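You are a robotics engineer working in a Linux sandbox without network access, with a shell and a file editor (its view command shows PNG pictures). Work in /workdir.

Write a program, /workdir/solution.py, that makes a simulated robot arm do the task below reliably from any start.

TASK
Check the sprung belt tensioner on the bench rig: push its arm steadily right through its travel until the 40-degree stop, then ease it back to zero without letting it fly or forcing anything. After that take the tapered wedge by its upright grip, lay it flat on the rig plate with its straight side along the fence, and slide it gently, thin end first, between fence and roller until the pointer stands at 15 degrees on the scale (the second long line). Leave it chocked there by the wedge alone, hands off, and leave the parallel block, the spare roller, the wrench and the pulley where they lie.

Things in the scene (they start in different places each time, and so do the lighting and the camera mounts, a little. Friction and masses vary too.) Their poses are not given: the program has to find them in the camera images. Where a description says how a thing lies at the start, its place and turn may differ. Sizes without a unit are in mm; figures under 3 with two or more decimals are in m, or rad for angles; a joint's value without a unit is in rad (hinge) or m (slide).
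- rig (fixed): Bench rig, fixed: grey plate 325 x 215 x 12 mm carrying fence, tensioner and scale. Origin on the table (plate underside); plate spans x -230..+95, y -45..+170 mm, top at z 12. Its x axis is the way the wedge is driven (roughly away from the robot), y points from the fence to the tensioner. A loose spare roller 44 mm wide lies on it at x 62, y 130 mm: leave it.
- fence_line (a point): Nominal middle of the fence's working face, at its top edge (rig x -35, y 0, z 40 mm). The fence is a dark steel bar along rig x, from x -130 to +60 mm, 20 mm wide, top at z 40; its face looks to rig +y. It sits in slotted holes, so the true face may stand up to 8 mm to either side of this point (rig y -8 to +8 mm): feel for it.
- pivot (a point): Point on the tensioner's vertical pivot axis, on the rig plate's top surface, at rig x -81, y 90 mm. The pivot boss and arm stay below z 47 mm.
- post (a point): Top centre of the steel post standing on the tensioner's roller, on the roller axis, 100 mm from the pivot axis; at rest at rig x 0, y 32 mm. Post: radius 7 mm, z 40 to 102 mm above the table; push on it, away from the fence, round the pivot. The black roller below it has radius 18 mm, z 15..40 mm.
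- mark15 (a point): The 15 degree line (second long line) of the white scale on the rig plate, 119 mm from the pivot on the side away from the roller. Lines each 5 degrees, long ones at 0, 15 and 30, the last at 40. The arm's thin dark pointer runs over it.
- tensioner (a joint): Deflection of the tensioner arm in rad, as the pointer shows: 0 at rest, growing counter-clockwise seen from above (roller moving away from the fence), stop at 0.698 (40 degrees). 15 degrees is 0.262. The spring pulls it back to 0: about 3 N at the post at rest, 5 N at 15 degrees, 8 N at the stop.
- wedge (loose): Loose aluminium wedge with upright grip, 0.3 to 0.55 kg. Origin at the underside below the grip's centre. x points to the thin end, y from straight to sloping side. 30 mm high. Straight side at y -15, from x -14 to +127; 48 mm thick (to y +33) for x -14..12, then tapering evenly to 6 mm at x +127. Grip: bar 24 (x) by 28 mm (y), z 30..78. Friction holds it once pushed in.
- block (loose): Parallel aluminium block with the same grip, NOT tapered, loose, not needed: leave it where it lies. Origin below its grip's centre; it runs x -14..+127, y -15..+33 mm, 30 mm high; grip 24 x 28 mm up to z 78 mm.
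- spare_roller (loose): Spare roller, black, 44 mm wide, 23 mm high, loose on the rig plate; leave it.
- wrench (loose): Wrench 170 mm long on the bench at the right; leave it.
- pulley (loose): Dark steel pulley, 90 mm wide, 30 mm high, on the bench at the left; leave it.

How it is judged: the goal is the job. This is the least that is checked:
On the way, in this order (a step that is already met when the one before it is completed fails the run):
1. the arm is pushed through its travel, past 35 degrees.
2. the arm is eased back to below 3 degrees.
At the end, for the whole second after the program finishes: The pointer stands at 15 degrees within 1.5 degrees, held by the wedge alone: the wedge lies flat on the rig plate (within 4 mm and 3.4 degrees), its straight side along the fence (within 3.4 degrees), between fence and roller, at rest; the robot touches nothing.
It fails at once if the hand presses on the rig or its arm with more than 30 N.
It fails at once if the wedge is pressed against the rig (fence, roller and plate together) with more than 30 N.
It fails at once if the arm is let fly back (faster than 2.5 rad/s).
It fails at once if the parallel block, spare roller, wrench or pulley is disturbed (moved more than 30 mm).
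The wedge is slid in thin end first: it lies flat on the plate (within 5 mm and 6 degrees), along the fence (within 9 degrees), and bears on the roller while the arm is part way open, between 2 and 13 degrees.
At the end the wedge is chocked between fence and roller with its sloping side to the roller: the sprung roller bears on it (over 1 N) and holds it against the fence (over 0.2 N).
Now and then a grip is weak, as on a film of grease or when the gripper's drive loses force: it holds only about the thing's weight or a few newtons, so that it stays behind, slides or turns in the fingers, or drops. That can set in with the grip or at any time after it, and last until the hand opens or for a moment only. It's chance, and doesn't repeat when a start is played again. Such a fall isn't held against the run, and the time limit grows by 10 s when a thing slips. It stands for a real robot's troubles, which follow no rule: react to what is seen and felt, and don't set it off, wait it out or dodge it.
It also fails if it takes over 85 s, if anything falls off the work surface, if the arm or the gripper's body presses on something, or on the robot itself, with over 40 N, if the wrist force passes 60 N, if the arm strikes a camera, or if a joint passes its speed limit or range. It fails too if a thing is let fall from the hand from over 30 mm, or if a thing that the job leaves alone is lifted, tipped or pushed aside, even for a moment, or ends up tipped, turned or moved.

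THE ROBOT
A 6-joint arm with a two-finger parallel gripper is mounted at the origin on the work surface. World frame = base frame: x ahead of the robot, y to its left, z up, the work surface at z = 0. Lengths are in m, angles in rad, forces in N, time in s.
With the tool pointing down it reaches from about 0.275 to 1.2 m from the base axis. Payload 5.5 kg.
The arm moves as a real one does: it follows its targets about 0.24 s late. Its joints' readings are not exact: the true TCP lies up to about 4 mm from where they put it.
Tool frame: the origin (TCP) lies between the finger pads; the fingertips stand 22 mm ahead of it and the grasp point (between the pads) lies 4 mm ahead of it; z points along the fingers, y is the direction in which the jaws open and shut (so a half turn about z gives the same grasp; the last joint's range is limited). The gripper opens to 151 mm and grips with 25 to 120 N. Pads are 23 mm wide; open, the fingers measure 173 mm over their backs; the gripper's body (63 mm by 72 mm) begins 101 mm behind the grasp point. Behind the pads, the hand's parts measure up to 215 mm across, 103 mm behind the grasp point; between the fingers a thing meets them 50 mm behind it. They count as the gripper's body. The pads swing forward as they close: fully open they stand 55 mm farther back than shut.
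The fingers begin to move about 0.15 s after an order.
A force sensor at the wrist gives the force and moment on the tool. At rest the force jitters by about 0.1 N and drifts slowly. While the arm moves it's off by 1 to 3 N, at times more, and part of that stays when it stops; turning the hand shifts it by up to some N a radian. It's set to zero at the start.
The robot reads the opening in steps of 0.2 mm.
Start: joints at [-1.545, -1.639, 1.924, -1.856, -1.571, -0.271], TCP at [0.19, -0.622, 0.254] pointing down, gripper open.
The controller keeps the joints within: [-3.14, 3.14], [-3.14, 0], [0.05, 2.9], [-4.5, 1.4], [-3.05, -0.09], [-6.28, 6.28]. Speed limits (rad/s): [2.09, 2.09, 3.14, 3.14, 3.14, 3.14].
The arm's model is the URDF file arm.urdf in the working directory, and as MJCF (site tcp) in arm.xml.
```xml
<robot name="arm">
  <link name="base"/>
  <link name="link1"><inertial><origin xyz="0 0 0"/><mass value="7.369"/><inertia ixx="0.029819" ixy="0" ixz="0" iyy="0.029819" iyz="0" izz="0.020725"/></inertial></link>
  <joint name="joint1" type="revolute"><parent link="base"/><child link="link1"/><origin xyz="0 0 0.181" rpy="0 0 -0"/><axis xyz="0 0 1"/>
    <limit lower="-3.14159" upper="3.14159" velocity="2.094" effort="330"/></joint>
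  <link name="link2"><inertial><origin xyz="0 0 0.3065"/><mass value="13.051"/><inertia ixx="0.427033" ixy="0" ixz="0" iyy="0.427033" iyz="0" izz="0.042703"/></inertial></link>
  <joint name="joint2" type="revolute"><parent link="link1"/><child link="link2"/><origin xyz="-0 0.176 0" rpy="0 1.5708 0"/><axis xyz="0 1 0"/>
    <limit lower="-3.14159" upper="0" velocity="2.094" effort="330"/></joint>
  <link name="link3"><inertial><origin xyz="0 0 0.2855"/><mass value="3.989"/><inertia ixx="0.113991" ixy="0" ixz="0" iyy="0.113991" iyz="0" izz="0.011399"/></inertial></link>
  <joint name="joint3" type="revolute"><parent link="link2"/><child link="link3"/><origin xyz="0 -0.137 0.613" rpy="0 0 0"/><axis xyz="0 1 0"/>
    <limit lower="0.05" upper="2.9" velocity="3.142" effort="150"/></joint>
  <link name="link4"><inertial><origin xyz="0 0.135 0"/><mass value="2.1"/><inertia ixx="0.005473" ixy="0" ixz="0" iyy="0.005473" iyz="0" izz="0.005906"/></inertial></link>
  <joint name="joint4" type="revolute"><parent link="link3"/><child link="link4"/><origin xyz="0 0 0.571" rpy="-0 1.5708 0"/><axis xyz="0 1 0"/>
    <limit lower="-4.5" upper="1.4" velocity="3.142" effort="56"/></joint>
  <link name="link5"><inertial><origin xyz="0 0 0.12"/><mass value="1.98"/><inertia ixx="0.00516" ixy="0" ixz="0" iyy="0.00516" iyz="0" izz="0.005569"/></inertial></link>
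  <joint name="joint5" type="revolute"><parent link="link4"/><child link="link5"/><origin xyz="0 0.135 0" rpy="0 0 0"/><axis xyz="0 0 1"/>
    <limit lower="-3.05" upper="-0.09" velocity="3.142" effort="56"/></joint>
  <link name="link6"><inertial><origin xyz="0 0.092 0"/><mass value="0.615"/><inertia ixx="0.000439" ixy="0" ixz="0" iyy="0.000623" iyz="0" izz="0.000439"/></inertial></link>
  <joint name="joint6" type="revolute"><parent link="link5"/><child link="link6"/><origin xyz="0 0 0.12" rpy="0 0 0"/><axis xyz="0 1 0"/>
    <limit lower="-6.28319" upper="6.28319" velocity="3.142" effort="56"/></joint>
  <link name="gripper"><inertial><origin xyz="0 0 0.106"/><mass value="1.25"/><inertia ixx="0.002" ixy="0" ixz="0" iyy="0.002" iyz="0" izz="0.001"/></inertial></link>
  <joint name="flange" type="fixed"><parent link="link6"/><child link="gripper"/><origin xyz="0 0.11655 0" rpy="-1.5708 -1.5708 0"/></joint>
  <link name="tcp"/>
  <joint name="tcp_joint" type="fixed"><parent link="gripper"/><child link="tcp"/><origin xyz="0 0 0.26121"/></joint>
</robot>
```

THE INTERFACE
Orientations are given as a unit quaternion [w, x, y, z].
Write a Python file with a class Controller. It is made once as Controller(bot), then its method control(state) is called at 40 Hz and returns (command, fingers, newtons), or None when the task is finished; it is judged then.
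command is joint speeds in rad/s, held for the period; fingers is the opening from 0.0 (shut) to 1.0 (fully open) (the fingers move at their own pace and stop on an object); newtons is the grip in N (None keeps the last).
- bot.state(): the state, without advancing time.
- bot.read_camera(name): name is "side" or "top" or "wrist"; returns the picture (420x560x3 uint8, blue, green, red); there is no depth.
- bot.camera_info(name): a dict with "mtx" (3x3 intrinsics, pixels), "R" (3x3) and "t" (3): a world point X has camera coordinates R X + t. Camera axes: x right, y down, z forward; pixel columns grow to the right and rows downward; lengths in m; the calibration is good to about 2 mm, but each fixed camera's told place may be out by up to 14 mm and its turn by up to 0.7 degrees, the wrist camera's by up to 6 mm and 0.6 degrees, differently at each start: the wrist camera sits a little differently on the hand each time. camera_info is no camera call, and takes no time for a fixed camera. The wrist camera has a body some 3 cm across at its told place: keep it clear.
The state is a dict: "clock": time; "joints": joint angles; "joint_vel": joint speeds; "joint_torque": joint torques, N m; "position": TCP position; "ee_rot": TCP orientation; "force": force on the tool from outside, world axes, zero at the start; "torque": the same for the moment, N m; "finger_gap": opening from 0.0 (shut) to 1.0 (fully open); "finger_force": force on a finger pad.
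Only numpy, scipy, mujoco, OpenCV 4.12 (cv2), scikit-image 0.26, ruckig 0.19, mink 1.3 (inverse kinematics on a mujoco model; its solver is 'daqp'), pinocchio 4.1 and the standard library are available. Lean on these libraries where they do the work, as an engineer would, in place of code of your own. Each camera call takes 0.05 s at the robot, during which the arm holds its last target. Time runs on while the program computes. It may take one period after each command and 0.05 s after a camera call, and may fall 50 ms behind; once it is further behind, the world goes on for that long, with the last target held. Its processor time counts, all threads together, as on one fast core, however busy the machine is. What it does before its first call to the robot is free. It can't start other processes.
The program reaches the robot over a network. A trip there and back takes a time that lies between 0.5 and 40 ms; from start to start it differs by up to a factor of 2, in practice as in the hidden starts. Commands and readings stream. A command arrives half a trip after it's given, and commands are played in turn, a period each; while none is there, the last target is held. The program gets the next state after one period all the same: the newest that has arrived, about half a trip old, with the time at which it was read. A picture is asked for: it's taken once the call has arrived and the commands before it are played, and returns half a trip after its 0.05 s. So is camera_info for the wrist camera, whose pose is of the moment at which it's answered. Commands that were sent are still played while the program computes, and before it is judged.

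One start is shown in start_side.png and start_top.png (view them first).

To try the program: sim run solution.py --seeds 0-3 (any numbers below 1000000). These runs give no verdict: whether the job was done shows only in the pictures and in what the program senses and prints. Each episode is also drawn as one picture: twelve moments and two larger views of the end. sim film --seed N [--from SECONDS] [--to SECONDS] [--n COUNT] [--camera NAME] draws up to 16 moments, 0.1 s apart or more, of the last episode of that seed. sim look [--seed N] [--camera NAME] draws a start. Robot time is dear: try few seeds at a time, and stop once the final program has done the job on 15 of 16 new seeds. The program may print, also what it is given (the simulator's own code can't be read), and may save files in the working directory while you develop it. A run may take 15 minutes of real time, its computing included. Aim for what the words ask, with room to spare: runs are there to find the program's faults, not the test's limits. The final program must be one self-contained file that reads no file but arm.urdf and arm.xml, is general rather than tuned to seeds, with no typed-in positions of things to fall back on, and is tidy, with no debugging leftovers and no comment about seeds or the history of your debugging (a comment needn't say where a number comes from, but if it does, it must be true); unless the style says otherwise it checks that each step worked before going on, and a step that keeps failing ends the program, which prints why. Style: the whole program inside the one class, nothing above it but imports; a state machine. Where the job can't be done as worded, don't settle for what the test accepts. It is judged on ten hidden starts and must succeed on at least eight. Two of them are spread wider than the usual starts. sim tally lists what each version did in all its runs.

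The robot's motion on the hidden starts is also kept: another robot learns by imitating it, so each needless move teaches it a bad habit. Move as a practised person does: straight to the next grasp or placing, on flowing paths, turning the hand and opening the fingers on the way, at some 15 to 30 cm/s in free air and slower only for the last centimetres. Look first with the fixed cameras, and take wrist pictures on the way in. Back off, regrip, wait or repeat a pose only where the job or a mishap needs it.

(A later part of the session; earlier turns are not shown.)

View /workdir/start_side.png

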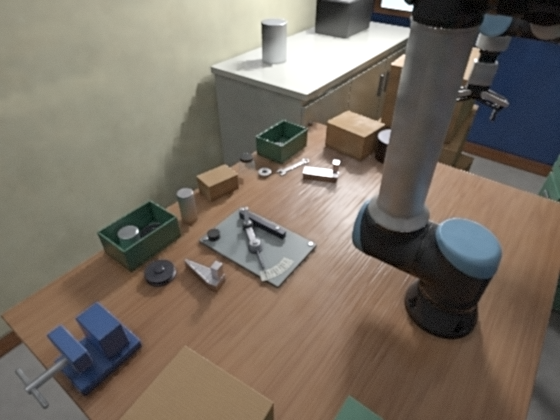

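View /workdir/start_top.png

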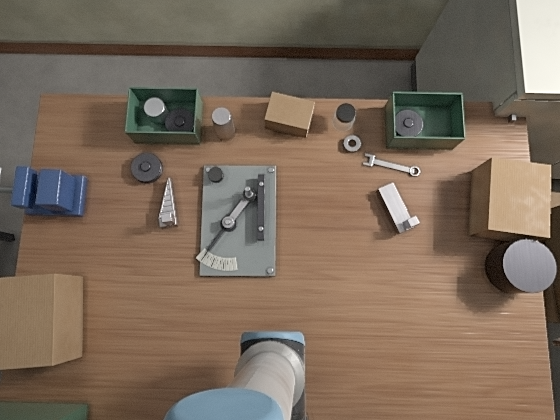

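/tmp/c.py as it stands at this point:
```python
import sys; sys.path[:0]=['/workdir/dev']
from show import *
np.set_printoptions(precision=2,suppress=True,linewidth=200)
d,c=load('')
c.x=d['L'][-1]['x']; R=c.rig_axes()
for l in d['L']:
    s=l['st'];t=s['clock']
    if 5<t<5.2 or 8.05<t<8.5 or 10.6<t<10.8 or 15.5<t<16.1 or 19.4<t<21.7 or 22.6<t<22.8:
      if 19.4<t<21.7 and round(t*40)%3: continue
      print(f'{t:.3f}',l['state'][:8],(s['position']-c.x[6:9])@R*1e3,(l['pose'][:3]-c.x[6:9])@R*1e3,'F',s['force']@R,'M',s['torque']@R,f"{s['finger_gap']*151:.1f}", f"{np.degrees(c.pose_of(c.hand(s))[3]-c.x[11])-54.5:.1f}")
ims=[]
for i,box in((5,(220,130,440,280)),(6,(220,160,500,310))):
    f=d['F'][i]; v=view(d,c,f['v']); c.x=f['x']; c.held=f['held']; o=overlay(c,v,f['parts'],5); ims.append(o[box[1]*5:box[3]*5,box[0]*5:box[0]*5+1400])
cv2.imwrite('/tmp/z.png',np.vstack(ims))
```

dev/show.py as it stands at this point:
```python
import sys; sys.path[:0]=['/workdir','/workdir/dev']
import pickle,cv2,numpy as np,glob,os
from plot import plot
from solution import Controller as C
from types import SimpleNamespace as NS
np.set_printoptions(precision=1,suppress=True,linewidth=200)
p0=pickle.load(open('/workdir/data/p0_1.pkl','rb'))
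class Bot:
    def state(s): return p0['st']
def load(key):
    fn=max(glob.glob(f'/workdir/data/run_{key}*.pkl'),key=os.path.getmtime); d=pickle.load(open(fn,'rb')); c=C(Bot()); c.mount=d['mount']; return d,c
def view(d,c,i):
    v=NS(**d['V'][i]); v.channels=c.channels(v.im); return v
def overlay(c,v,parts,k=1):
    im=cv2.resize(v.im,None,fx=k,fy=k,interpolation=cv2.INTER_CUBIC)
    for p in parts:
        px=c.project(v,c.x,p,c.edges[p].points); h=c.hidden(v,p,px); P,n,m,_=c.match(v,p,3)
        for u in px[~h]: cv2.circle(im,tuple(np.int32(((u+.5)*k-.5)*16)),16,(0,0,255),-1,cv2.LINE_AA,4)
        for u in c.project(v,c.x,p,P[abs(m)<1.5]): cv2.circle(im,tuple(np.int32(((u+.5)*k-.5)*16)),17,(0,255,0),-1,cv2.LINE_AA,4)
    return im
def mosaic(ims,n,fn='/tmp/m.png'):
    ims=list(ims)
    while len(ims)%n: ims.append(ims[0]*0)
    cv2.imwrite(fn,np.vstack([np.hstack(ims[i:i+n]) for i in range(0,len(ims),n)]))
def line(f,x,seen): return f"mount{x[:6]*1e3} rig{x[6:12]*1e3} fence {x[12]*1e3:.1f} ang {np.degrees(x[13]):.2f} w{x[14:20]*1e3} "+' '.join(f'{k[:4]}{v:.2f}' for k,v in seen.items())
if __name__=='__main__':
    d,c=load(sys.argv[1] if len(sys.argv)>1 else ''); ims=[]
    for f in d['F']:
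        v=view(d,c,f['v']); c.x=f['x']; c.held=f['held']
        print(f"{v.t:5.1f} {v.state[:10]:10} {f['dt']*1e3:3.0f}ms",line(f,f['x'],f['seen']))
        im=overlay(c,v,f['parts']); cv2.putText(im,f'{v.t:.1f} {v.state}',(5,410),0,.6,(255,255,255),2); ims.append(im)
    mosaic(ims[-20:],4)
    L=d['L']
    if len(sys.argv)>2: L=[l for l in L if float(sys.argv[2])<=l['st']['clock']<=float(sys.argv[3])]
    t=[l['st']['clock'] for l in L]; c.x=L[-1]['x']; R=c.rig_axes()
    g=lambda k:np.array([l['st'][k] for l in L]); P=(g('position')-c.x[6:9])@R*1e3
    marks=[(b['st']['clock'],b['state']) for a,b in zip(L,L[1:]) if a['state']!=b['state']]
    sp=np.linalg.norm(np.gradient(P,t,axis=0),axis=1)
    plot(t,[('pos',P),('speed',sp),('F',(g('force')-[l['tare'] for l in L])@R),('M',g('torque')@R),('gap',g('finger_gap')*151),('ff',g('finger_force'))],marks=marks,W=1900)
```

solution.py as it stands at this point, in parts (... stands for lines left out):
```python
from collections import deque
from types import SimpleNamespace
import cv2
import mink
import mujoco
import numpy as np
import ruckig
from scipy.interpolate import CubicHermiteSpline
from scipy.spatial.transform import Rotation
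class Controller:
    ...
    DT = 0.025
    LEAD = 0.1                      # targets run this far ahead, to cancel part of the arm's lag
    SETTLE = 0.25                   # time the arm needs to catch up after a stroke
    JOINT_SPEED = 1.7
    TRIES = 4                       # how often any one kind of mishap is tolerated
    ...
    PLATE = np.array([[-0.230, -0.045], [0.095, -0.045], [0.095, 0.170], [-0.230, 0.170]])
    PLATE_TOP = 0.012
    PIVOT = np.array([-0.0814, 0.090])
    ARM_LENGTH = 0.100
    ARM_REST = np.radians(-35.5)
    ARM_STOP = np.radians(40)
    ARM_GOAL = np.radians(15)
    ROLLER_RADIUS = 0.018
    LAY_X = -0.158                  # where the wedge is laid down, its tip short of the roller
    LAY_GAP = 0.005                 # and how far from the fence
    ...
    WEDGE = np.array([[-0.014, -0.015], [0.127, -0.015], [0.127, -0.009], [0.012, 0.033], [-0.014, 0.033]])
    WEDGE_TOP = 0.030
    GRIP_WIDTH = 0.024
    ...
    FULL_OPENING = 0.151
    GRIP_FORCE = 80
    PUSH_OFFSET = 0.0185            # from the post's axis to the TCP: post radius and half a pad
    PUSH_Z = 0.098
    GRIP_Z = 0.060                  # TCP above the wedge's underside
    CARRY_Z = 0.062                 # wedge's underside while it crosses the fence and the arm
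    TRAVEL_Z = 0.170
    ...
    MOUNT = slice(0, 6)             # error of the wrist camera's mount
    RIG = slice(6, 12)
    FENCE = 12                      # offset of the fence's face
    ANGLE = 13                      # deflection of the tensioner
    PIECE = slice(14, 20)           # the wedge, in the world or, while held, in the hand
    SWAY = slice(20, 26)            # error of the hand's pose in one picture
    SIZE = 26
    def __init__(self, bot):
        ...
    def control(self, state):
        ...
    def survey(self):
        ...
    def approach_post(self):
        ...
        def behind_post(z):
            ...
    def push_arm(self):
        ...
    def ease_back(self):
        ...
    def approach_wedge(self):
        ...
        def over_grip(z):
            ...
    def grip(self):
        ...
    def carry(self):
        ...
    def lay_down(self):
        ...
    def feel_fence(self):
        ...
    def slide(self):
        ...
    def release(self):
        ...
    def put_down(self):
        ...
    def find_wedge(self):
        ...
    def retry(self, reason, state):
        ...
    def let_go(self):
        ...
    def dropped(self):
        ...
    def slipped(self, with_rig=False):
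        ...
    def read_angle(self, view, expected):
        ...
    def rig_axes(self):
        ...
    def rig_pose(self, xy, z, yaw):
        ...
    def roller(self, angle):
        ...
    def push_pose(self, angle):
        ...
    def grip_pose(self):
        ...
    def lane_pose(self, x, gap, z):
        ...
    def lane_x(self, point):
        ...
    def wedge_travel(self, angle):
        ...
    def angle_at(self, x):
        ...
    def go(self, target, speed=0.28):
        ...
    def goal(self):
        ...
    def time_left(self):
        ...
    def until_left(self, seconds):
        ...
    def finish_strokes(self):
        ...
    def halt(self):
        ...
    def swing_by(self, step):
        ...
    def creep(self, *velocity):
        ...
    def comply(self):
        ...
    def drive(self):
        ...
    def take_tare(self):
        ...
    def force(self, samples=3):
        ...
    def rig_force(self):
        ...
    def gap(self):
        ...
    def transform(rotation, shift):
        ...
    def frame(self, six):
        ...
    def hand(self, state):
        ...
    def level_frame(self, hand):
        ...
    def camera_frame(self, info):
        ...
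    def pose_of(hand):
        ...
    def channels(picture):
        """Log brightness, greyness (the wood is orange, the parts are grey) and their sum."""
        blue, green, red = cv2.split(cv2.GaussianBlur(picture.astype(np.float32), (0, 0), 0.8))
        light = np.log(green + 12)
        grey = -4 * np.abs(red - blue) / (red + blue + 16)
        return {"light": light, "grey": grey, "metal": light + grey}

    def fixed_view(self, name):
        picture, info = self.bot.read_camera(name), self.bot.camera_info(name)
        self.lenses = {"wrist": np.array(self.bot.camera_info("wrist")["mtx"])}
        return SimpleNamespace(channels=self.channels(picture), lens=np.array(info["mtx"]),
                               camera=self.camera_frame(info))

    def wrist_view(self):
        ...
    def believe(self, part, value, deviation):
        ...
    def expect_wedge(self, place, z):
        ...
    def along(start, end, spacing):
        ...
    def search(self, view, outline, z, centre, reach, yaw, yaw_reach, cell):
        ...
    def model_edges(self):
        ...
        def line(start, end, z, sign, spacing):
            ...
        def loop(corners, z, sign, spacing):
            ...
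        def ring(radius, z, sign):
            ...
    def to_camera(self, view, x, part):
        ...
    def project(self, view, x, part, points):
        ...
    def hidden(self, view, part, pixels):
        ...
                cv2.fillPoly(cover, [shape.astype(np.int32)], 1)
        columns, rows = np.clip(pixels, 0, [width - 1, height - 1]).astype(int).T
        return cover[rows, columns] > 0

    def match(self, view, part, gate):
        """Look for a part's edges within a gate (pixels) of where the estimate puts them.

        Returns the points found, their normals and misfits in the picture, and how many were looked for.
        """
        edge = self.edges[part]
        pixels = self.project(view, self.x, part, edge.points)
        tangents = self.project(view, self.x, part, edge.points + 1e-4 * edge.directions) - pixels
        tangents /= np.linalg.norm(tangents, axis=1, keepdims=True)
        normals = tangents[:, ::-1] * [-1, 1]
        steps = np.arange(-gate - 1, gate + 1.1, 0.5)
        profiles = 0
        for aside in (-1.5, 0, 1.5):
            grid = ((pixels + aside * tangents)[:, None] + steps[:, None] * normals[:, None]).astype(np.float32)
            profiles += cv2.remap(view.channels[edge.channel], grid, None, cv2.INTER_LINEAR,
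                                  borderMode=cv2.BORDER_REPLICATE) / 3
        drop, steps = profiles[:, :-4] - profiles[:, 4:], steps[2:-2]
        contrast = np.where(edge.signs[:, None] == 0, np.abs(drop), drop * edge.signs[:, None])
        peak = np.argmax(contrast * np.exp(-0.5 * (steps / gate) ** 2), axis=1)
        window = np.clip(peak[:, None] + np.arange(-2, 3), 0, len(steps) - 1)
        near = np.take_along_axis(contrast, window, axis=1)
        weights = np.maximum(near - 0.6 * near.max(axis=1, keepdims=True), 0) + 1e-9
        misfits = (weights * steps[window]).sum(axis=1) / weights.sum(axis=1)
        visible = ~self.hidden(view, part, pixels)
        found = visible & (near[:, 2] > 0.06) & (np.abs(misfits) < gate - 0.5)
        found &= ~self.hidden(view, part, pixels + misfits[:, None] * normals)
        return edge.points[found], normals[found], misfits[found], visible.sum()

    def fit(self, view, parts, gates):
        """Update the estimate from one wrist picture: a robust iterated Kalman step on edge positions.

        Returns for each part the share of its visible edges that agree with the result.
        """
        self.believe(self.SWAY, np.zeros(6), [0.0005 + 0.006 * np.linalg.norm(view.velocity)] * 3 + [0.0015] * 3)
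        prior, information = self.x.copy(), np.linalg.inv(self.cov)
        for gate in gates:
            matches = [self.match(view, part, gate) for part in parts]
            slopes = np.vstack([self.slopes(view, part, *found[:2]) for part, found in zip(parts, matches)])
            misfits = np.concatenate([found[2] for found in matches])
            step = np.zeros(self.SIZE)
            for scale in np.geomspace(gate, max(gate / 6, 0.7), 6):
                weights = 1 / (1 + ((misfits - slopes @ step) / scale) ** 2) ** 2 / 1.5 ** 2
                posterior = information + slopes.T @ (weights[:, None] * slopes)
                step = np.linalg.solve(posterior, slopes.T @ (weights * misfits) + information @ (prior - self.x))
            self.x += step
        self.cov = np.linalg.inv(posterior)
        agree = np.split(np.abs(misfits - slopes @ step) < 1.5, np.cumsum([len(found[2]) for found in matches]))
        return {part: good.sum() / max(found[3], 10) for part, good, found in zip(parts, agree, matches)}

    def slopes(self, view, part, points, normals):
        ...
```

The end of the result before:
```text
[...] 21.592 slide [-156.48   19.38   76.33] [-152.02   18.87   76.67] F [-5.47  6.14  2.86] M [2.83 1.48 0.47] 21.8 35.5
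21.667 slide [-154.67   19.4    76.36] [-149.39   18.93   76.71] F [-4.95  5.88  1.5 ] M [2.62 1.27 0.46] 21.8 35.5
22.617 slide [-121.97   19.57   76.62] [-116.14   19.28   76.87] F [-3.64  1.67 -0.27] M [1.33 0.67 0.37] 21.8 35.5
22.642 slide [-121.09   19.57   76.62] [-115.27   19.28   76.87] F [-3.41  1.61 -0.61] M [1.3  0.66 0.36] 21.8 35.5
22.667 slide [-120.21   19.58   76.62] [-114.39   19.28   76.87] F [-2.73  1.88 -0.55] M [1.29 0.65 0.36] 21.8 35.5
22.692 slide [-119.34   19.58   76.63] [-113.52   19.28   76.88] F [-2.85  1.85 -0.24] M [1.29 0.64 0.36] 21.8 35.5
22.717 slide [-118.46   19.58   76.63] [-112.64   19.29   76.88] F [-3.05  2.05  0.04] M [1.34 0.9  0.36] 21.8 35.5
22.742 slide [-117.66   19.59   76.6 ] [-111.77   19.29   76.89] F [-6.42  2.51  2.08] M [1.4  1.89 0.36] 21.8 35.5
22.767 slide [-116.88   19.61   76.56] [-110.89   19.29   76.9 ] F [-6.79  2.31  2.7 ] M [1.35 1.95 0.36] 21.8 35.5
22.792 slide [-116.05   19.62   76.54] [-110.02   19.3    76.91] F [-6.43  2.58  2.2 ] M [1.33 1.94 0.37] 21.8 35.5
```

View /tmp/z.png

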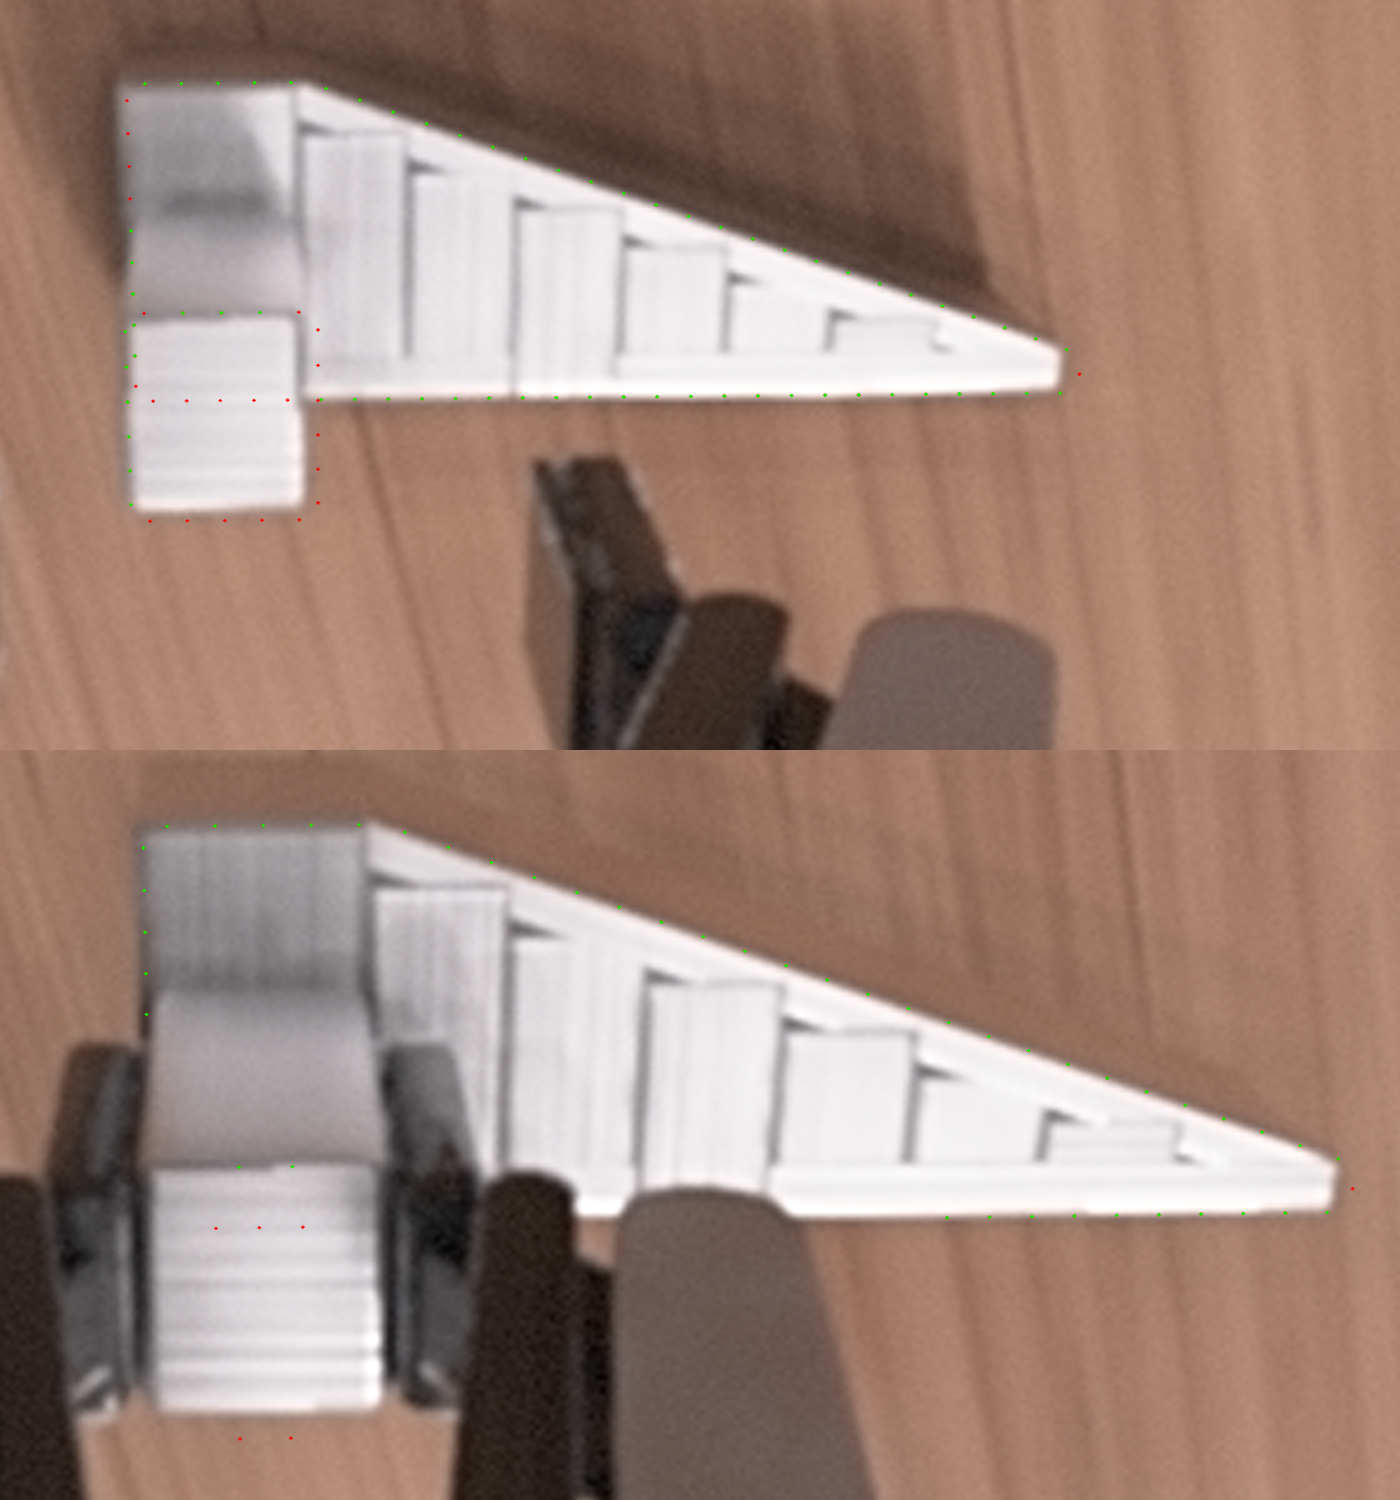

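```bash
cd /workdir; python3 - <<'E'
s=open('solution.py').read()
a=s.index('        """Log brightness'); b=s.index('    def fixed_view')
s=s[:a]+'''        """Brightness, greyness (the wood is orange, the parts are grey) and their sum, all relative to
        the local level of light."""
        blue, green, red = cv2.split(cv2.GaussianBlur(picture.astype(np.float32), (0, 0), 0.8))
        level = cv2.blur(green, (21, 21)) + 12
        light, grey = green / level, -2 * np.abs(red - blue) / level
        return {"light": light, "grey": grey, "metal": light + grey}

'''+s[b:]
s=s.replace("Returns the points found, their normals and misfits in the picture, and how many were looked for.","Returns for each sample point its normal and misfit in the picture, and whether it's visible and found.")
s=s.replace('''        visible = ~self.hidden(view, part, pixels)
        found = visible & (near[:, 2] > 0.06) & (np.abs(misfits) < gate - 0.5)
        found &= ~self.hidden(view, part, pixels + misfits[:, None] * normals)
        return edge.points[found], normals[found], misfits[found], visible.sum()
''','''        hidden = self.hidden(view, part, np.vstack([pixels, pixels + misfits[:, None] * normals])).reshape(2, -1)
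        found = ~hidden.any(axis=0) & (near[:, 2] > 0.06) & (np.abs(misfits) < gate - 0.5)
        return normals, misfits, ~hidden[0], found
''')
a=s.index('        for gate in gates:\n            matches')
s=s[:a]+'''        motion = np.concatenate([self.image_motion(view, part) for part in parts])
        for gate in gates:
            normals, misfits, visible, found = map(np.concatenate, zip(*[self.match(view, p, gate) for p in parts]))
            slopes = np.einsum("pik,pi->pk", motion, normals)
            step = np.zeros(self.SIZE)
            for scale in np.geomspace(gate, max(gate / 6, 0.7), 6):
                weights = found / (1 + ((misfits - slopes @ step) / scale) ** 2) ** 2 / self.PIXEL_NOISE ** 2
                posterior = information + slopes.T @ (weights[:, None] * slopes)
                step = np.linalg.solve(posterior, slopes.T @ (weights * misfits) + information @ (prior - self.x))
            self.x += step
        self.cov = np.linalg.inv(posterior)
        agree = found & (np.abs(misfits - slopes @ step) < 1.5)
        owner = np.repeat(parts, [len(self.edges[part].points) for part in parts])
        return {part: agree[owner == part].sum() / max(visible[owner == part].sum(), 6) for part in parts}

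    def image_motion(self, view, part):
        """How a part's edge points move in the picture per unit of each estimated value."""
        points = self.edges[part].points
        moved = [self.project(view, self.x + nudge, part, points) for nudge in 1e-6 * np.eye(self.SIZE)]
        return np.moveaxis(moved - self.project(view, self.x, part, points), 0, -1) / 1e-6
'''
s=s.replace("    SIZE = 26\n","    SIZE = 26\n    PIXEL_NOISE = 1.5\n")
open('solution.py','w').write(s)
s=open('dev/show.py').read()
s=s.replace("P,n,m,_=c.match(v,p,3)","n,m,_,fo=c.match(v,p,3); P=c.edges[p].points[fo]; m=m[fo]")
open('dev/show.py','w').write(s)
E
cat > dev/replay.py <<'E'
# replay the fits of a logged run with the current edge model; print mean misfit per straight edge
import sys; sys.path[:0]=['/workdir/dev']
from show import *
import time
def replay(key,verbose=True):
    d,c=load(key); c.x=d['F'][0]['x0'].copy(); c.cov=d['F'][0]['c0'].copy(); prev=None; res={}; ims=[]
    for f in d['F']:
        v=view(d,c,f['v']); c.held=f['held']
        if prev is not None:
            for i in range(6,20):
                if np.count_nonzero(f['c0'][i])==1: c.believe(i,f['x0'][i],f['c0'][i,i]**.5)
        keep=c.x.copy(),c.cov.copy(); t=time.process_time()
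        seen=c.fit(v,f['parts'],f['gates']); dt=time.process_time()-t
        if verbose: print(f"{v.t:5.1f} {v.state[:10]:10} {dt*1e3:3.0f}",line(f,c.x,seen))
        o=''
        for p in f['parts']:
            n,m,vis,fo=c.match(v,p,5); e=c.edges[p]; ids=np.r_[0,np.cumsum(np.abs(np.diff(e.directions,axis=0)).sum(1)>1e-6)]
            o+=f' {p}:'+' '.join(f'{np.median(m[fo&(ids==k)]):.1f}' if (fo&(ids==k)).any() else '-' for k in range(min(ids.max()+1,6)))
        if verbose: print('           ',o)
        im=overlay(c,v,f['parts']); ims.append(im); prev=f
    return ims
if __name__=='__main__': mosaic(replay(sys.argv[1] if len(sys.argv)>1 else '')[-20:],4)
E
python3 dev/replay.py
```

```text
  2.5 approach_p   9 mount[-0.9 -3.3 -2.3  2.2 -0.7  0.1] rig[ 578.   -70.     0.     0.     0.  -273.7] fence 0.0 ang 0.00 w[ 474.  396.    0.    0.    0. -251.] fing1.00
             fingertips:-0.4 0.4 -0.6
  2.9 approach_p  15 mount[-1.4 -3.7  1.   0.7  1.4  1.7] rig[ 575.9  -69.9    2.7    0.5    0.1 -235.9] fence 0.0 ang 0.00 w[ 474.  396.    0.    0.    0. -251.] plat0.96
             plate:0.1 -0.0 0.1 -0.0
  3.6 approach_p  37 mount[-2.  -4.1  0.5 -0.6  4.6  3. ] rig[ 576.4  -70.6    2.8    1.3    0.4 -234.6] fence 3.3 ang -0.00 w[ 474.  396.    0.    0.    0. -251.] plat0.96 fenc0.87 arm0.64 fing0.54
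             plate:0.0 -0.0 0.1 -0.0 fence:-0.9 -0.3 arm:1.7 2.8 -0.5 -0.4 0.1 -1.4 fingertips:-0.4 -0.2 -1.9
 11.8 ease_back   23 mount[-2.3 -4.6  0.4 -2.8  5.7  3.5] rig[ 576.2  -71.1    2.7    1.8    0.2 -233.9] fence 3.3 ang 0.70 w[ 472.4  395.2    0.     0.     0.  -251. ] plat1.00 arm0.72
             plate:-0.0 -0.0 0.5 -0.5 arm:0.4 -3.0 -0.4 -0.8 -0.9 -2.6
 13.8 approach_w  11 mount[-2.2 -4.6  2.5 -2.8  5.5  3.5] rig[ 575.6  -71.4    0.9    1.7    0.2 -233.9] fence 3.3 ang 0.70 w[ 461.9  398.2    1.7   -0.3   -0.4 -233.6] wedg0.88
             wedge:0.5 -1.2 0.4 0.0 0.5
 14.4 approach_w  19 mount[-2.2 -4.6  3.4 -2.6  5.5  3.8] rig[ 575.4  -71.6    0.2    1.7    0.1 -234.2] fence 3.3 ang 0.70 w[ 462.3  398.3    2.4   -0.4   -0.2 -233.4] wedg0.91 grip0.32
             wedge:0.3 -2.2 0.2 -0.0 0.8 grip:-1.7 -2.8 -1.7 -0.8
 16.4 carry       16 mount[-2.2 -4.6  3.5 -2.6  5.3  3.7] rig[ 575.3  -71.6    0.1    1.8    0.1 -234.1] fence 3.3 ang 0.70 w[  0.5   0.2 -58.9  -4.7  29.6  -2.9] wedg0.92 grip0.33
             wedge:0.0 -2.1 0.0 -0.0 -0.6 grip:-4.4 - -0.4 -
 16.4 carry       23 mount[-1.9 -4.6  4.1 -2.9  4.   7.5] rig[ 575.   -71.7   -0.3    1.6    0.2 -238.1] fence 3.3 ang 0.70 w[  0.3   0.1 -60.4  -0.    1.3   0.8] wedg0.81 grip0.33
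             wedge:0.1 -3.0 0.2 -0.5 -2.6 grip:-3.6 - -1.2 -
 18.6 carry       25 mount[-1.9 -4.6  4.  -2.8  3.9  7.2] rig[ 575.1  -71.6   -0.2    1.7    0.2 -237.9] fence 3.3 ang 0.70 w[  1.   -0.7 -59.9  -5.2  40.8  -7. ] wedg0.92 grip0.33
             wedge:0.1 -1.6 -0.0 -0.2 -0.6 grip:- - 0.3 -
 18.6 carry       51 mount[-1.8 -4.5  3.9 -2.1  3.5  8. ] rig[ 575.4  -71.4   -0.3    1.7    0.1 -238.9] fence 3.5 ang 0.69 w[  1.1  -0.7 -60.   -4.8  40.9  -8. ] wedg0.92 grip0.33 plat0.92 fenc0.55
             wedge:0.1 -1.7 -0.0 -0.1 -0.5 grip:- - 0.3 - plate:0.5 - - -0.0 fence:-0.9 0.4
 24.2 slide       25 mount[-1.9 -4.4  3.6 -2.   3.9  7.8] rig[ 575.7  -71.8   -0.5    2.1   -0.8 -238.3] fence 3.5 ang 10.31 w[  1.1  -0.6 -59.7  -4.9  40.8  -7.7] plat1.00 arm0.60
             plate:-0.4 0.0 - -0.5 arm:0.3 2.2 -0.0 -0.1 - -3.3
 25.3 slide       26 mount[-1.8 -4.5  3.5 -2.3  3.5  7.9] rig[ 575.7  -72.    -0.4    2.5   -0.9 -238.5] fence 3.6 ang 15.21 w[  1.1  -0.6 -59.6  -5.   40.8  -7.8] plat1.00 arm0.72
             plate:-0.5 0.0 - -1.0 arm:0.2 -2.8 -0.1 -0.1 - -2.0
 26.8 release     23 mount[-1.7 -4.4  3.4 -1.8  3.   7.9] rig[ 575.7  -72.    -0.5    2.9   -1.3 -238.4] fence 3.6 ang 15.27 w[ 538.4  -42.9   15.4    0.     0.  -240.1] plat0.98 arm0.78
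             plate:-0.0 0.0 - -0.0 arm:0.2 -2.9 -0.0 0.1 -0.6 -0.9
```

```bash
cd /workdir; cat > /tmp/c.py <<'E'
import sys; sys.path[:0]=['/workdir/dev']
from show import *
d,c=load(''); ims=[]
for i in (2,3,11,12):
    f=d['F'][i]; v=view(d,c,f['v']); c.x=f['x'].copy(); c.cov=f['c0'].copy(); c.held=f['held']; c.believe(c.ANGLE,0 if i<5 else .2618,1e-4)
    c.believe(c.SWAY,np.zeros(6),.002); c.fit(v,['plate'],(3,3))
    n,m,vis,fo=c.match(v,'plate',3); px=c.project(v,c.x,'plate',c.edges['plate'].points)
    print(np.round(m[fo],1))
    ims.append(overlay(c,v,['plate','arm','fence'],3)[:800,:1500] if i>5 else overlay(c,v,['plate','arm','fence'],3)[100:900,:1500])
mosaic(ims[:2],1,'/tmp/z.png');mosaic(ims[2:],1)
E
python3 /tmp/c.py
```

View /tmp/z.png

View /tmp/m.png

```text
[ 0.   0.  -0.   0.   0.  -0.  -0.  -0.  -0.  -0.  -0.  -0.  -0.  -0.  -0.  -0.  -0.  -0.  -0.  -0.1 -0.1  0.1  0.5  0.   0.1  0.   0.1  0.   0.  -0.   0.  -0.   0.   0.  -0.   0.5  0.1  0.   0.
  0.  -0.  -0.  -0.  -0.1 -0.1 -0.1 -0.1 -0.5]
[ 0.  -0.   0.   0.   0.  -0.   0.  -0.   0.  -0.1 -0.  -0.  -0.  -0.  -0.  -0.  -0.1 -0.1 -0.  -0.  -0.1  0.1  0.5  0.   0.   0.1 -0.  -0.1 -0.  -0.  -0.  -0.   0.   0.   0.  -0.  -0.  -0.  -0.
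 -0.  -0.  -0.  -0.1]
[-0.1 -0.1 -0.1 -0.  -0.4 -0.   0.   0.   0.   0.5  0.5  0.   0.   0.  -0.  -0.  -0.  -0.  -0.1 -0.1 -0.5  0.7]
[-0.  -0.  -0.  -0.  -0.  -0.  -0.  -0.  -0.   0.1  0.1  0.   2.3 -0.  -0.  -0.   0.  -0.  -0.  -0.  -0.  -0.1 -0.5 -0.6 -0.5 -0.  -0.  -0.  -0.  -0.5 -0.  -0.  -0.1 -0.  -0.  -0.  -0.  -0.5 -0.
 -0.1 -0.5]
```

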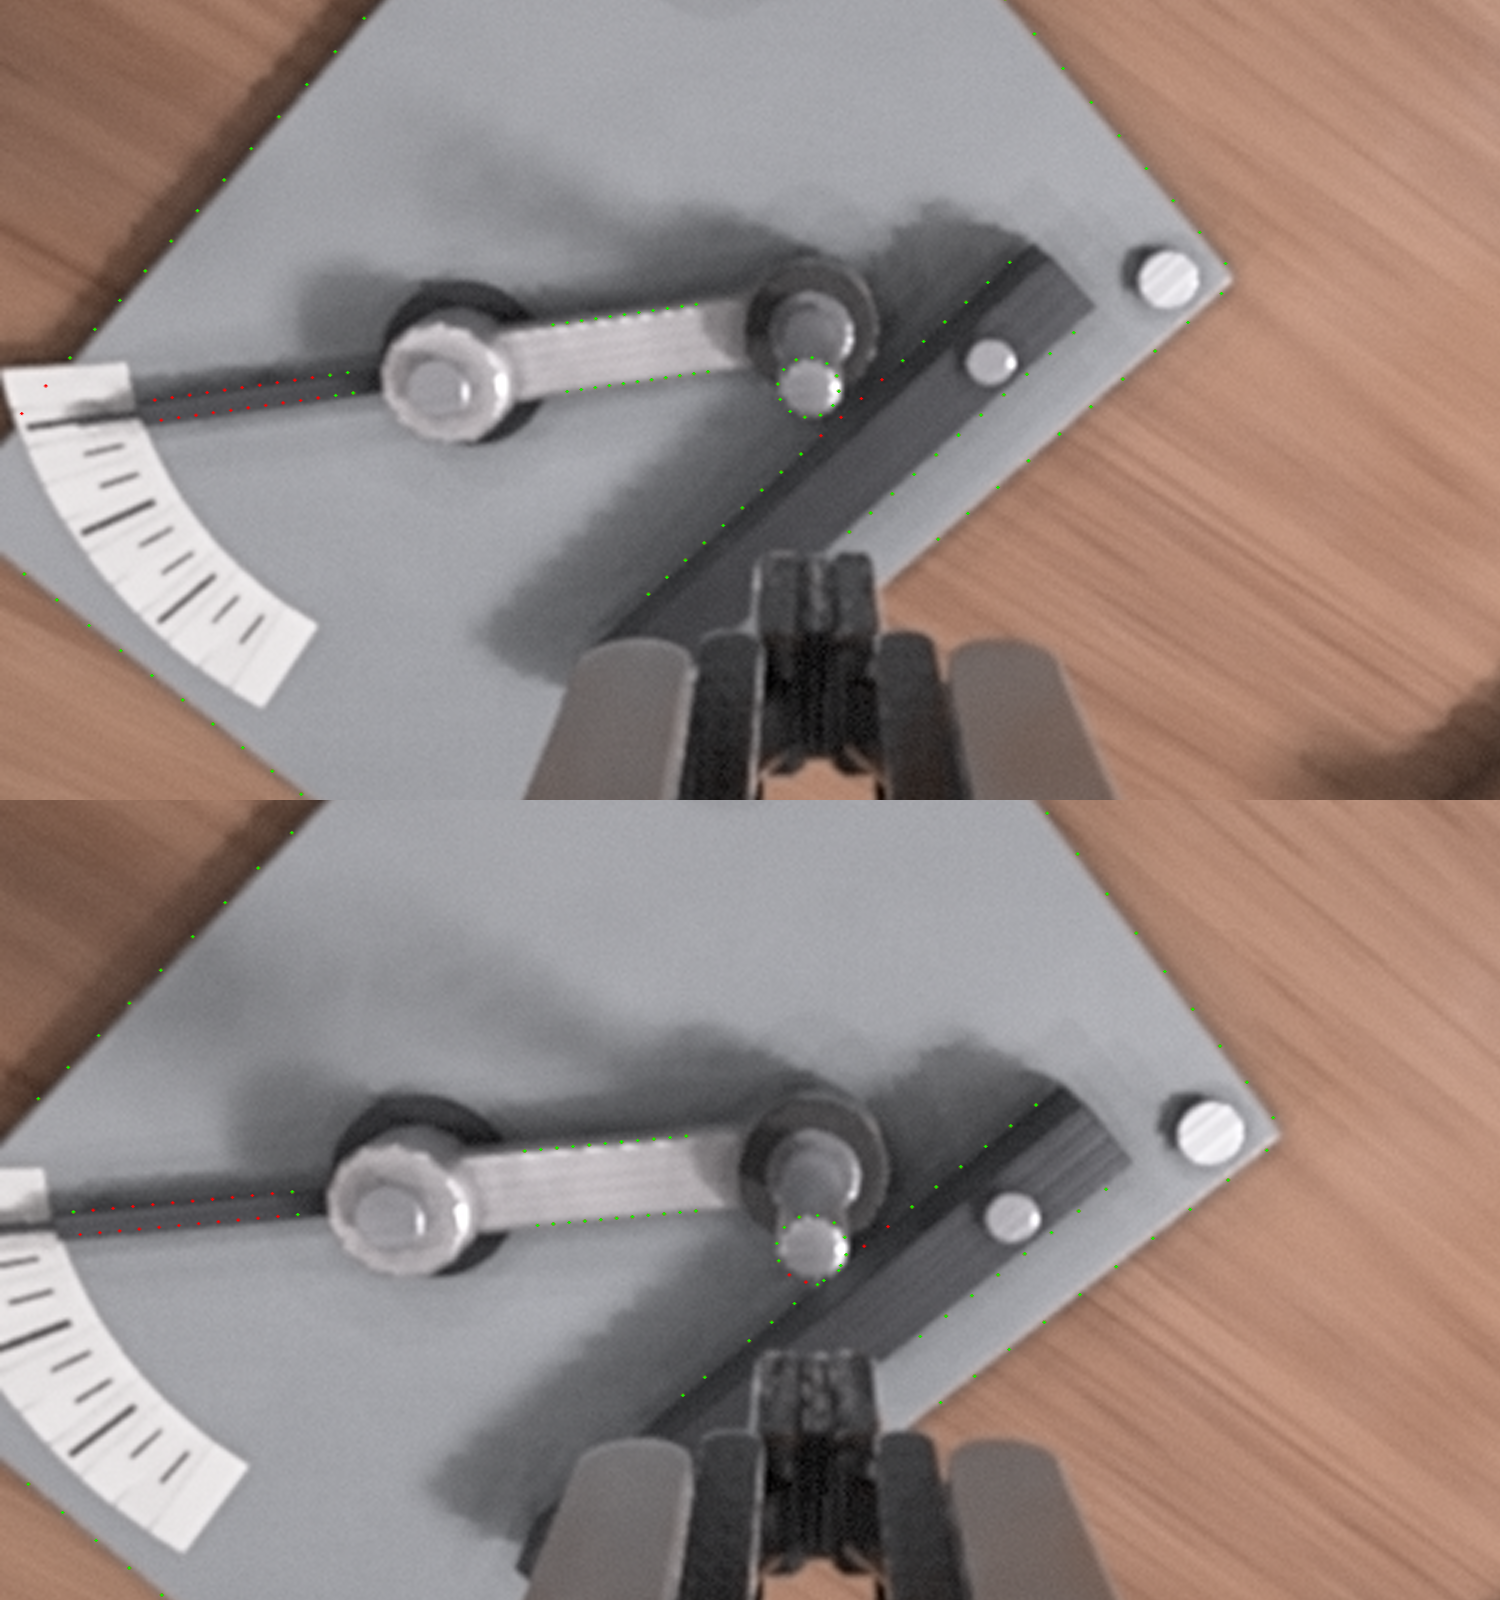

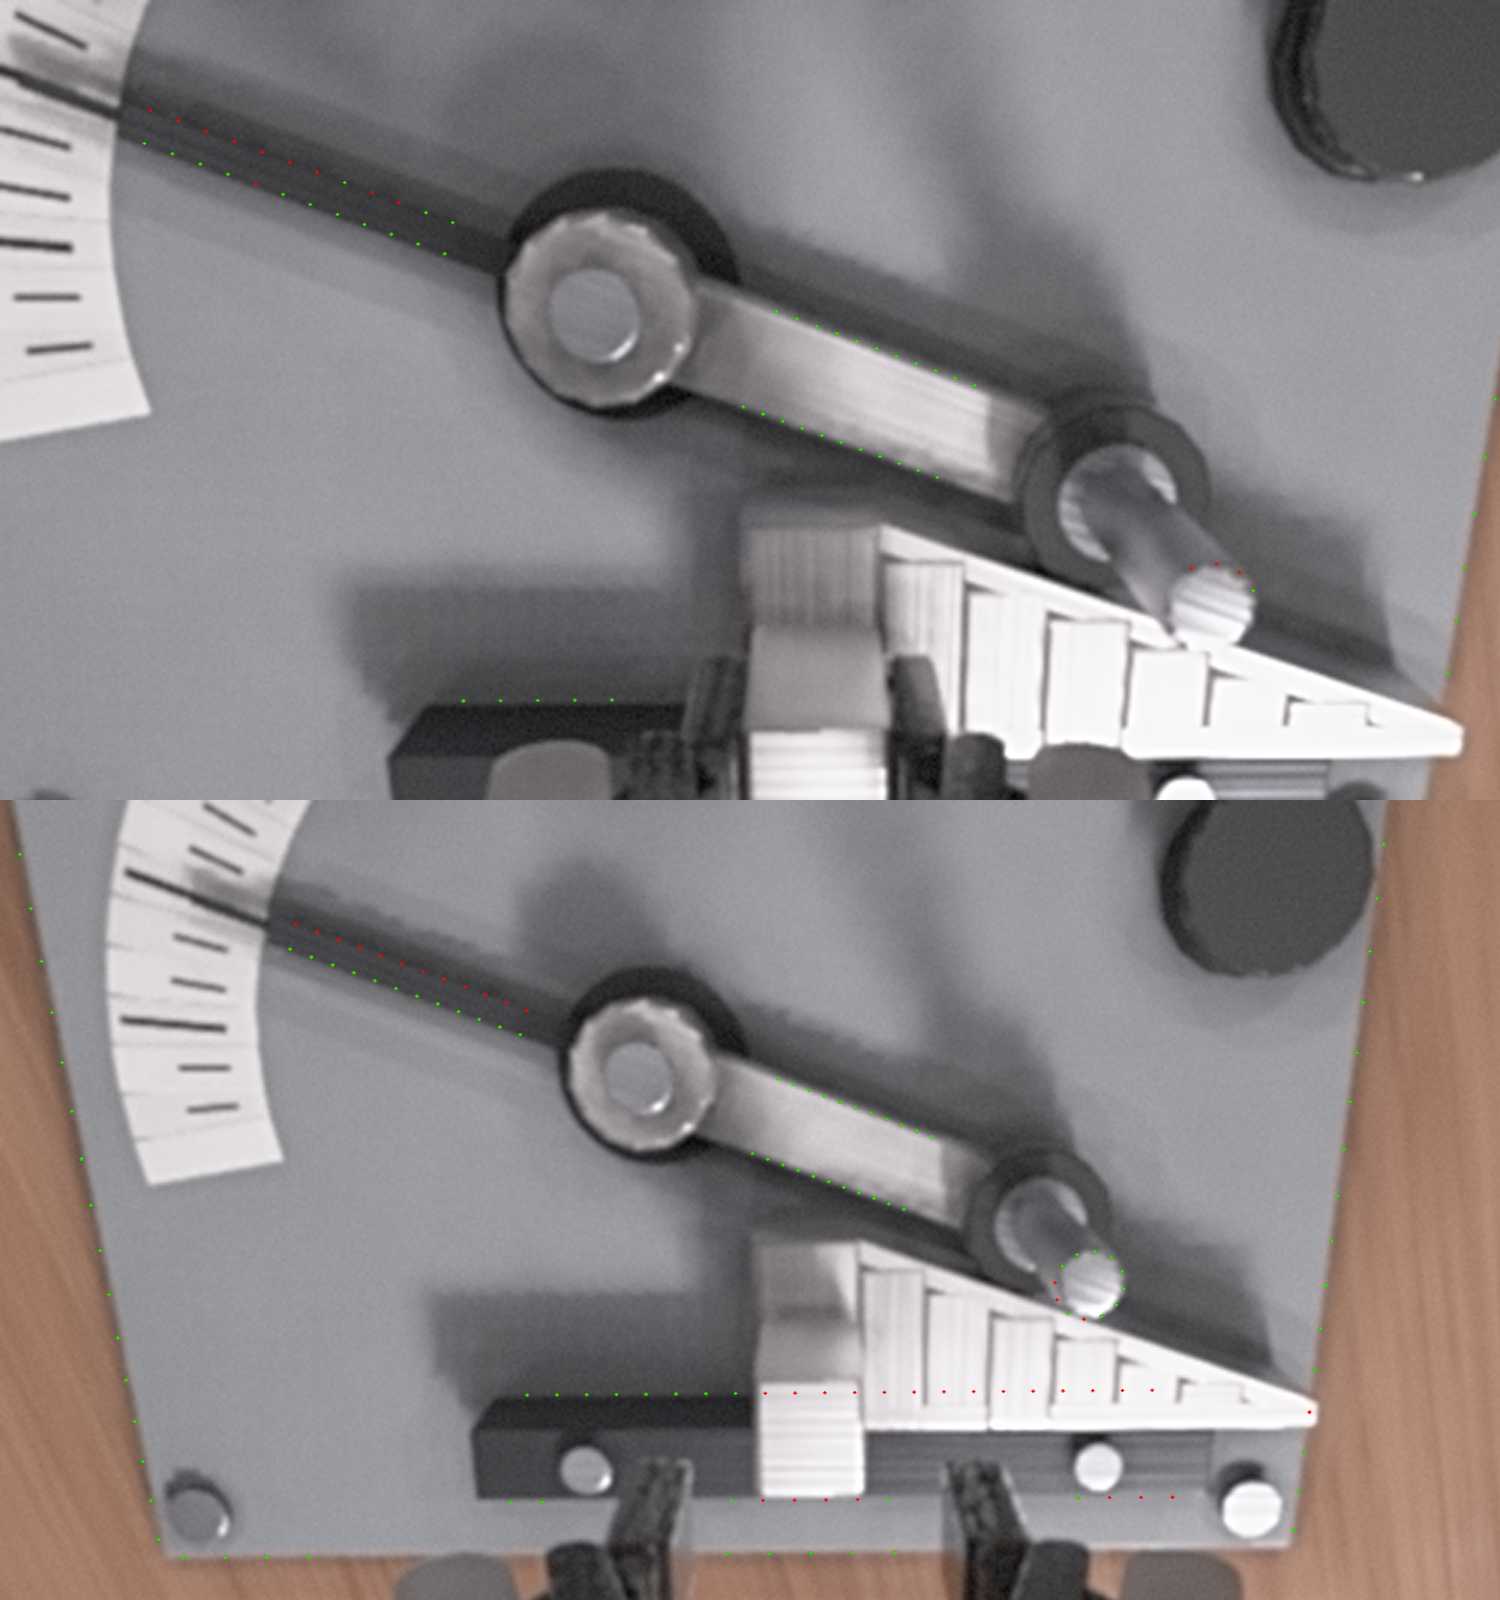

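```bash
cd /workdir; python3 - <<'E'
s=open('solution.py').read()
a=s.index('        steps = np.arange(-gate - 1'); b=s.index('        hidden = self.hidden(')
s=s[:a]+'''        steps = np.arange(-gate - 2, gate + 3)
        profiles = 0
        for aside in (-1.5, 0, 1.5):
            grid = ((pixels + aside * tangents)[:, None] + steps[:, None] * normals[:, None]).astype(np.float32)
            profiles += cv2.remap(view.channels[edge.channel], grid, None, cv2.INTER_LINEAR,
                                  borderMode=cv2.BORDER_REPLICATE) / 3
        drop = profiles[:, :-2] - profiles[:, 2:]
        contrast = np.where(edge.signs[:, None] == 0, np.abs(drop), drop * edge.signs[:, None])
        inner, middle, outer, steps = contrast[:, :-2], contrast[:, 1:-1], contrast[:, 2:], steps[2:-2]
        peaks = middle * (middle > np.maximum(np.maximum(inner, outer), 0.05))
        best = np.arange(len(pixels)), np.argmax(peaks * np.exp(-0.5 * (steps / gate) ** 2), axis=1)
        bend = np.maximum(2 * middle - inner - outer, 1e-6)
        misfits = (steps + np.clip(0.5 * (outer - inner) / bend, -0.5, 0.5))[best]
'''+s[b:]
s=s.replace("found = ~hidden.any(axis=0) & (near[:, 2] > 0.06) & (np.abs(misfits) < gate - 0.5)\n        return normals, misfits, ~hidden[0], found","return normals, misfits, ~hidden[0], ~hidden.any(axis=0) & (peaks[best] > 0)")
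open('solution.py','w').write(s)
E
python3 dev/replay.py;  python3 /tmp/c.py
```

```text
  2.5 approach_p   9 mount[-0.9 -3.3 -2.3  2.2 -0.7  0.1] rig[ 578.   -70.     0.     0.     0.  -273.7] fence 0.0 ang 0.00 w[ 474.  396.    0.    0.    0. -251.] fing1.00
             fingertips:-0.4 0.3 -0.6
  2.9 approach_p  21 mount[-1.4 -3.9  1.   0.   1.4  1.8] rig[ 575.6  -69.9    2.8    0.6   -0.  -235.5] fence 0.0 ang 0.00 w[ 474.  396.    0.    0.    0. -251.] plat0.96
             plate:0.3 -0.1 0.3 -0.2
  3.6 approach_p  48 mount[-2.  -4.4  0.6 -1.6  4.3  2.9] rig[ 576.1  -70.6    2.8    1.4    0.1 -234.8] fence 3.3 ang -0.00 w[ 474.  396.    0.    0.    0. -251.] plat0.96 fenc0.87 arm0.66 fing0.57
             plate:0.1 -0.1 0.2 -0.1 fence:-1.0 -0.2 arm:1.8 1.6 -0.5 -0.2 0.3 -1.1 fingertips:-0.4 -0.2 -1.9
 11.8 ease_back   28 mount[-2.2 -5.   0.5 -4.2  5.3  3.4] rig[ 575.9  -71.1    2.7    1.9   -0.1 -233.9] fence 3.3 ang 0.73 w[ 472.4  395.2    0.     0.     0.  -251. ] plat1.00 arm0.72
             plate:-0.1 -0.0 0.3 -0.2 arm:0.4 -3.1 -0.3 -0.8 -0.6 -2.3
 13.8 approach_w  14 mount[-2.1 -5.   2.6 -4.2  5.1  3.4] rig[ 575.4  -71.4    1.     1.9   -0.1 -233.9] fence 3.3 ang 0.73 w[ 462.   398.1    1.6   -0.3   -0.4 -234.2] wedg0.85
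             wedge:0.5 -1.5 0.3 0.1 0.9
 14.4 approach_w  25 mount[-2.1 -4.9  3.4 -4.   5.   3.7] rig[ 575.1  -71.6    0.3    1.9   -0.2 -234.2] fence 3.3 ang 0.73 w[ 462.4  398.1    2.3   -0.3   -0.2 -233.8] wedg0.90 grip0.32
             wedge:0.3 -2.6 0.2 -0.0 1.1 grip:-1.9 -3.1 -1.5 -0.5
 16.4 carry       21 mount[-2.1 -4.9  3.6 -4.   4.9  3.6] rig[ 575.1  -71.5    0.2    1.9   -0.2 -234.2] fence 3.3 ang 0.73 w[  0.5   0.2 -58.8  -5.8  28.5  -2.4] wedg0.92 grip0.33
             wedge:0.0 -2.3 0.0 -0.0 -0.9 grip:-4.5 - -0.3 -
 16.4 carry       17 mount[-1.8 -5.   4.1 -4.3  3.7  7.2] rig[ 574.8  -71.7   -0.3    1.8   -0.1 -237.9] fence 3.3 ang 0.73 w[  0.2   0.2 -60.5  -0.5   1.2   0.7] wedg0.81 grip0.33
             wedge:0.1 -3.0 0.2 -0.6 -2.8 grip:-3.7 - -1.3 -
 18.6 carry       22 mount[-1.8 -4.9  4.  -4.2  3.5  7. ] rig[ 574.8  -71.6   -0.2    1.9   -0.1 -237.8] fence 3.3 ang 0.73 w[  1.   -0.7 -60.   -5.4  41.4  -7.3] wedg0.92 grip0.33
             wedge:0.1 -1.6 0.0 -0.1 -0.7 grip:-5.2 - 0.5 -
 18.6 carry       41 mount[-1.7 -4.7  3.9 -3.1  3.1  7.8] rig[ 575.3  -71.4   -0.2    1.9   -0.4 -239. ] fence 3.5 ang 0.72 w[  1.1  -0.7 -60.   -5.   41.5  -8.2] wedg0.92 grip0.33 plat0.92 fenc0.55
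             wedge:0.1 -1.7 -0.0 -0.1 -0.4 grip:-5.1 - 0.4 - plate:0.3 - - -0.1 fence:-1.0 -0.2
 24.2 slide       31 mount[-1.9 -4.6  3.5 -2.6  3.6  7.6] rig[ 575.7  -71.8   -0.4    2.2   -1.4 -238.3] fence 3.6 ang 10.32 w[  1.1  -0.6 -59.7  -4.8  41.3  -7.9] plat1.00 arm0.60
             plate:-0.1 0.0 - -0.2 arm:0.3 2.5 -0.0 -0.1 - -3.1
 25.3 slide       31 mount[-1.8 -4.7  3.4 -2.8  3.2  7.7] rig[ 575.6  -72.    -0.4    2.5   -1.6 -238.5] fence 3.6 ang 15.22 w[  1.1  -0.5 -59.6  -4.8  41.3  -8. ] plat1.00 arm0.70
             plate:-0.4 0.1 - -0.9 arm:0.2 -3.1 -0.1 -0.1 - -1.8
 26.8 release     31 mount[-1.6 -4.5  3.4 -2.3  2.7  7.7] rig[ 575.6  -72.    -0.4    2.9   -2.  -238.3] fence 3.6 ang 15.28 w[ 538.4  -42.9   15.4    0.     0.  -240.1] plat0.98 arm0.78
             plate:-0.2 0.1 - -0.1 arm:0.2 -2.9 0.0 0.2 -0.4 -0.7
[ 0.2  0.2  0.1  0.3  0.2  0.   0.1  0.   0.1 -0.1  0.1  0.1  0.  -0.1 -0.2 -0.  -0.  -0.1 -0.  -0.1 -0.2  0.3  0.3  0.   0.2  0.   0.3  0.1 -0.  -0.2 -0.  -0.1  0.   0.  -0.1  0.7  0.3  0.2  0.1
  0.  -0.1 -0.1 -0.1 -0.2 -0.3 -0.3 -0.3 -0.4]
[ 0.2  0.1  0.1  0.1  0.1  0.   0.1  0.   0.2 -0.1 -0.   0.1  0.  -0.1 -0.1 -0.1 -0.1 -0.1 -0.  -0.  -0.2  0.3  0.3  0.1  0.1  0.3 -0.2 -0.2 -0.1 -0.1 -0.2  0.   0.2  0.   0.  -0.1 -0.1 -0.1 -0.1
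 -0.1 -0.1 -0.1 -0.2]
[-0.3 -0.2 -0.2 -0.1 -0.2 -0.1  0.1  0.2  0.1  0.6  0.5  0.1  0.2  0.  -0.   0.  -0.1 -0.1 -0.3 -0.2 -0.7  1.2]
[-0.1 -0.1 -0.  -0.1 -0.1 -0.   0.1 -0.1 -0.1  0.3  0.2  0.1  2.9 -0.  -0.  -0.   0.1  0.  -0.1 -0.1 -0.2 -0.3 -0.4 -0.8 -0.6 -0.   0.1  0.  -0.2 -0.2 -0.1  0.1 -0.1 -0.1 -0.   0.  -0.  -0.1 -0.1
 -0.3 -0.4]
```

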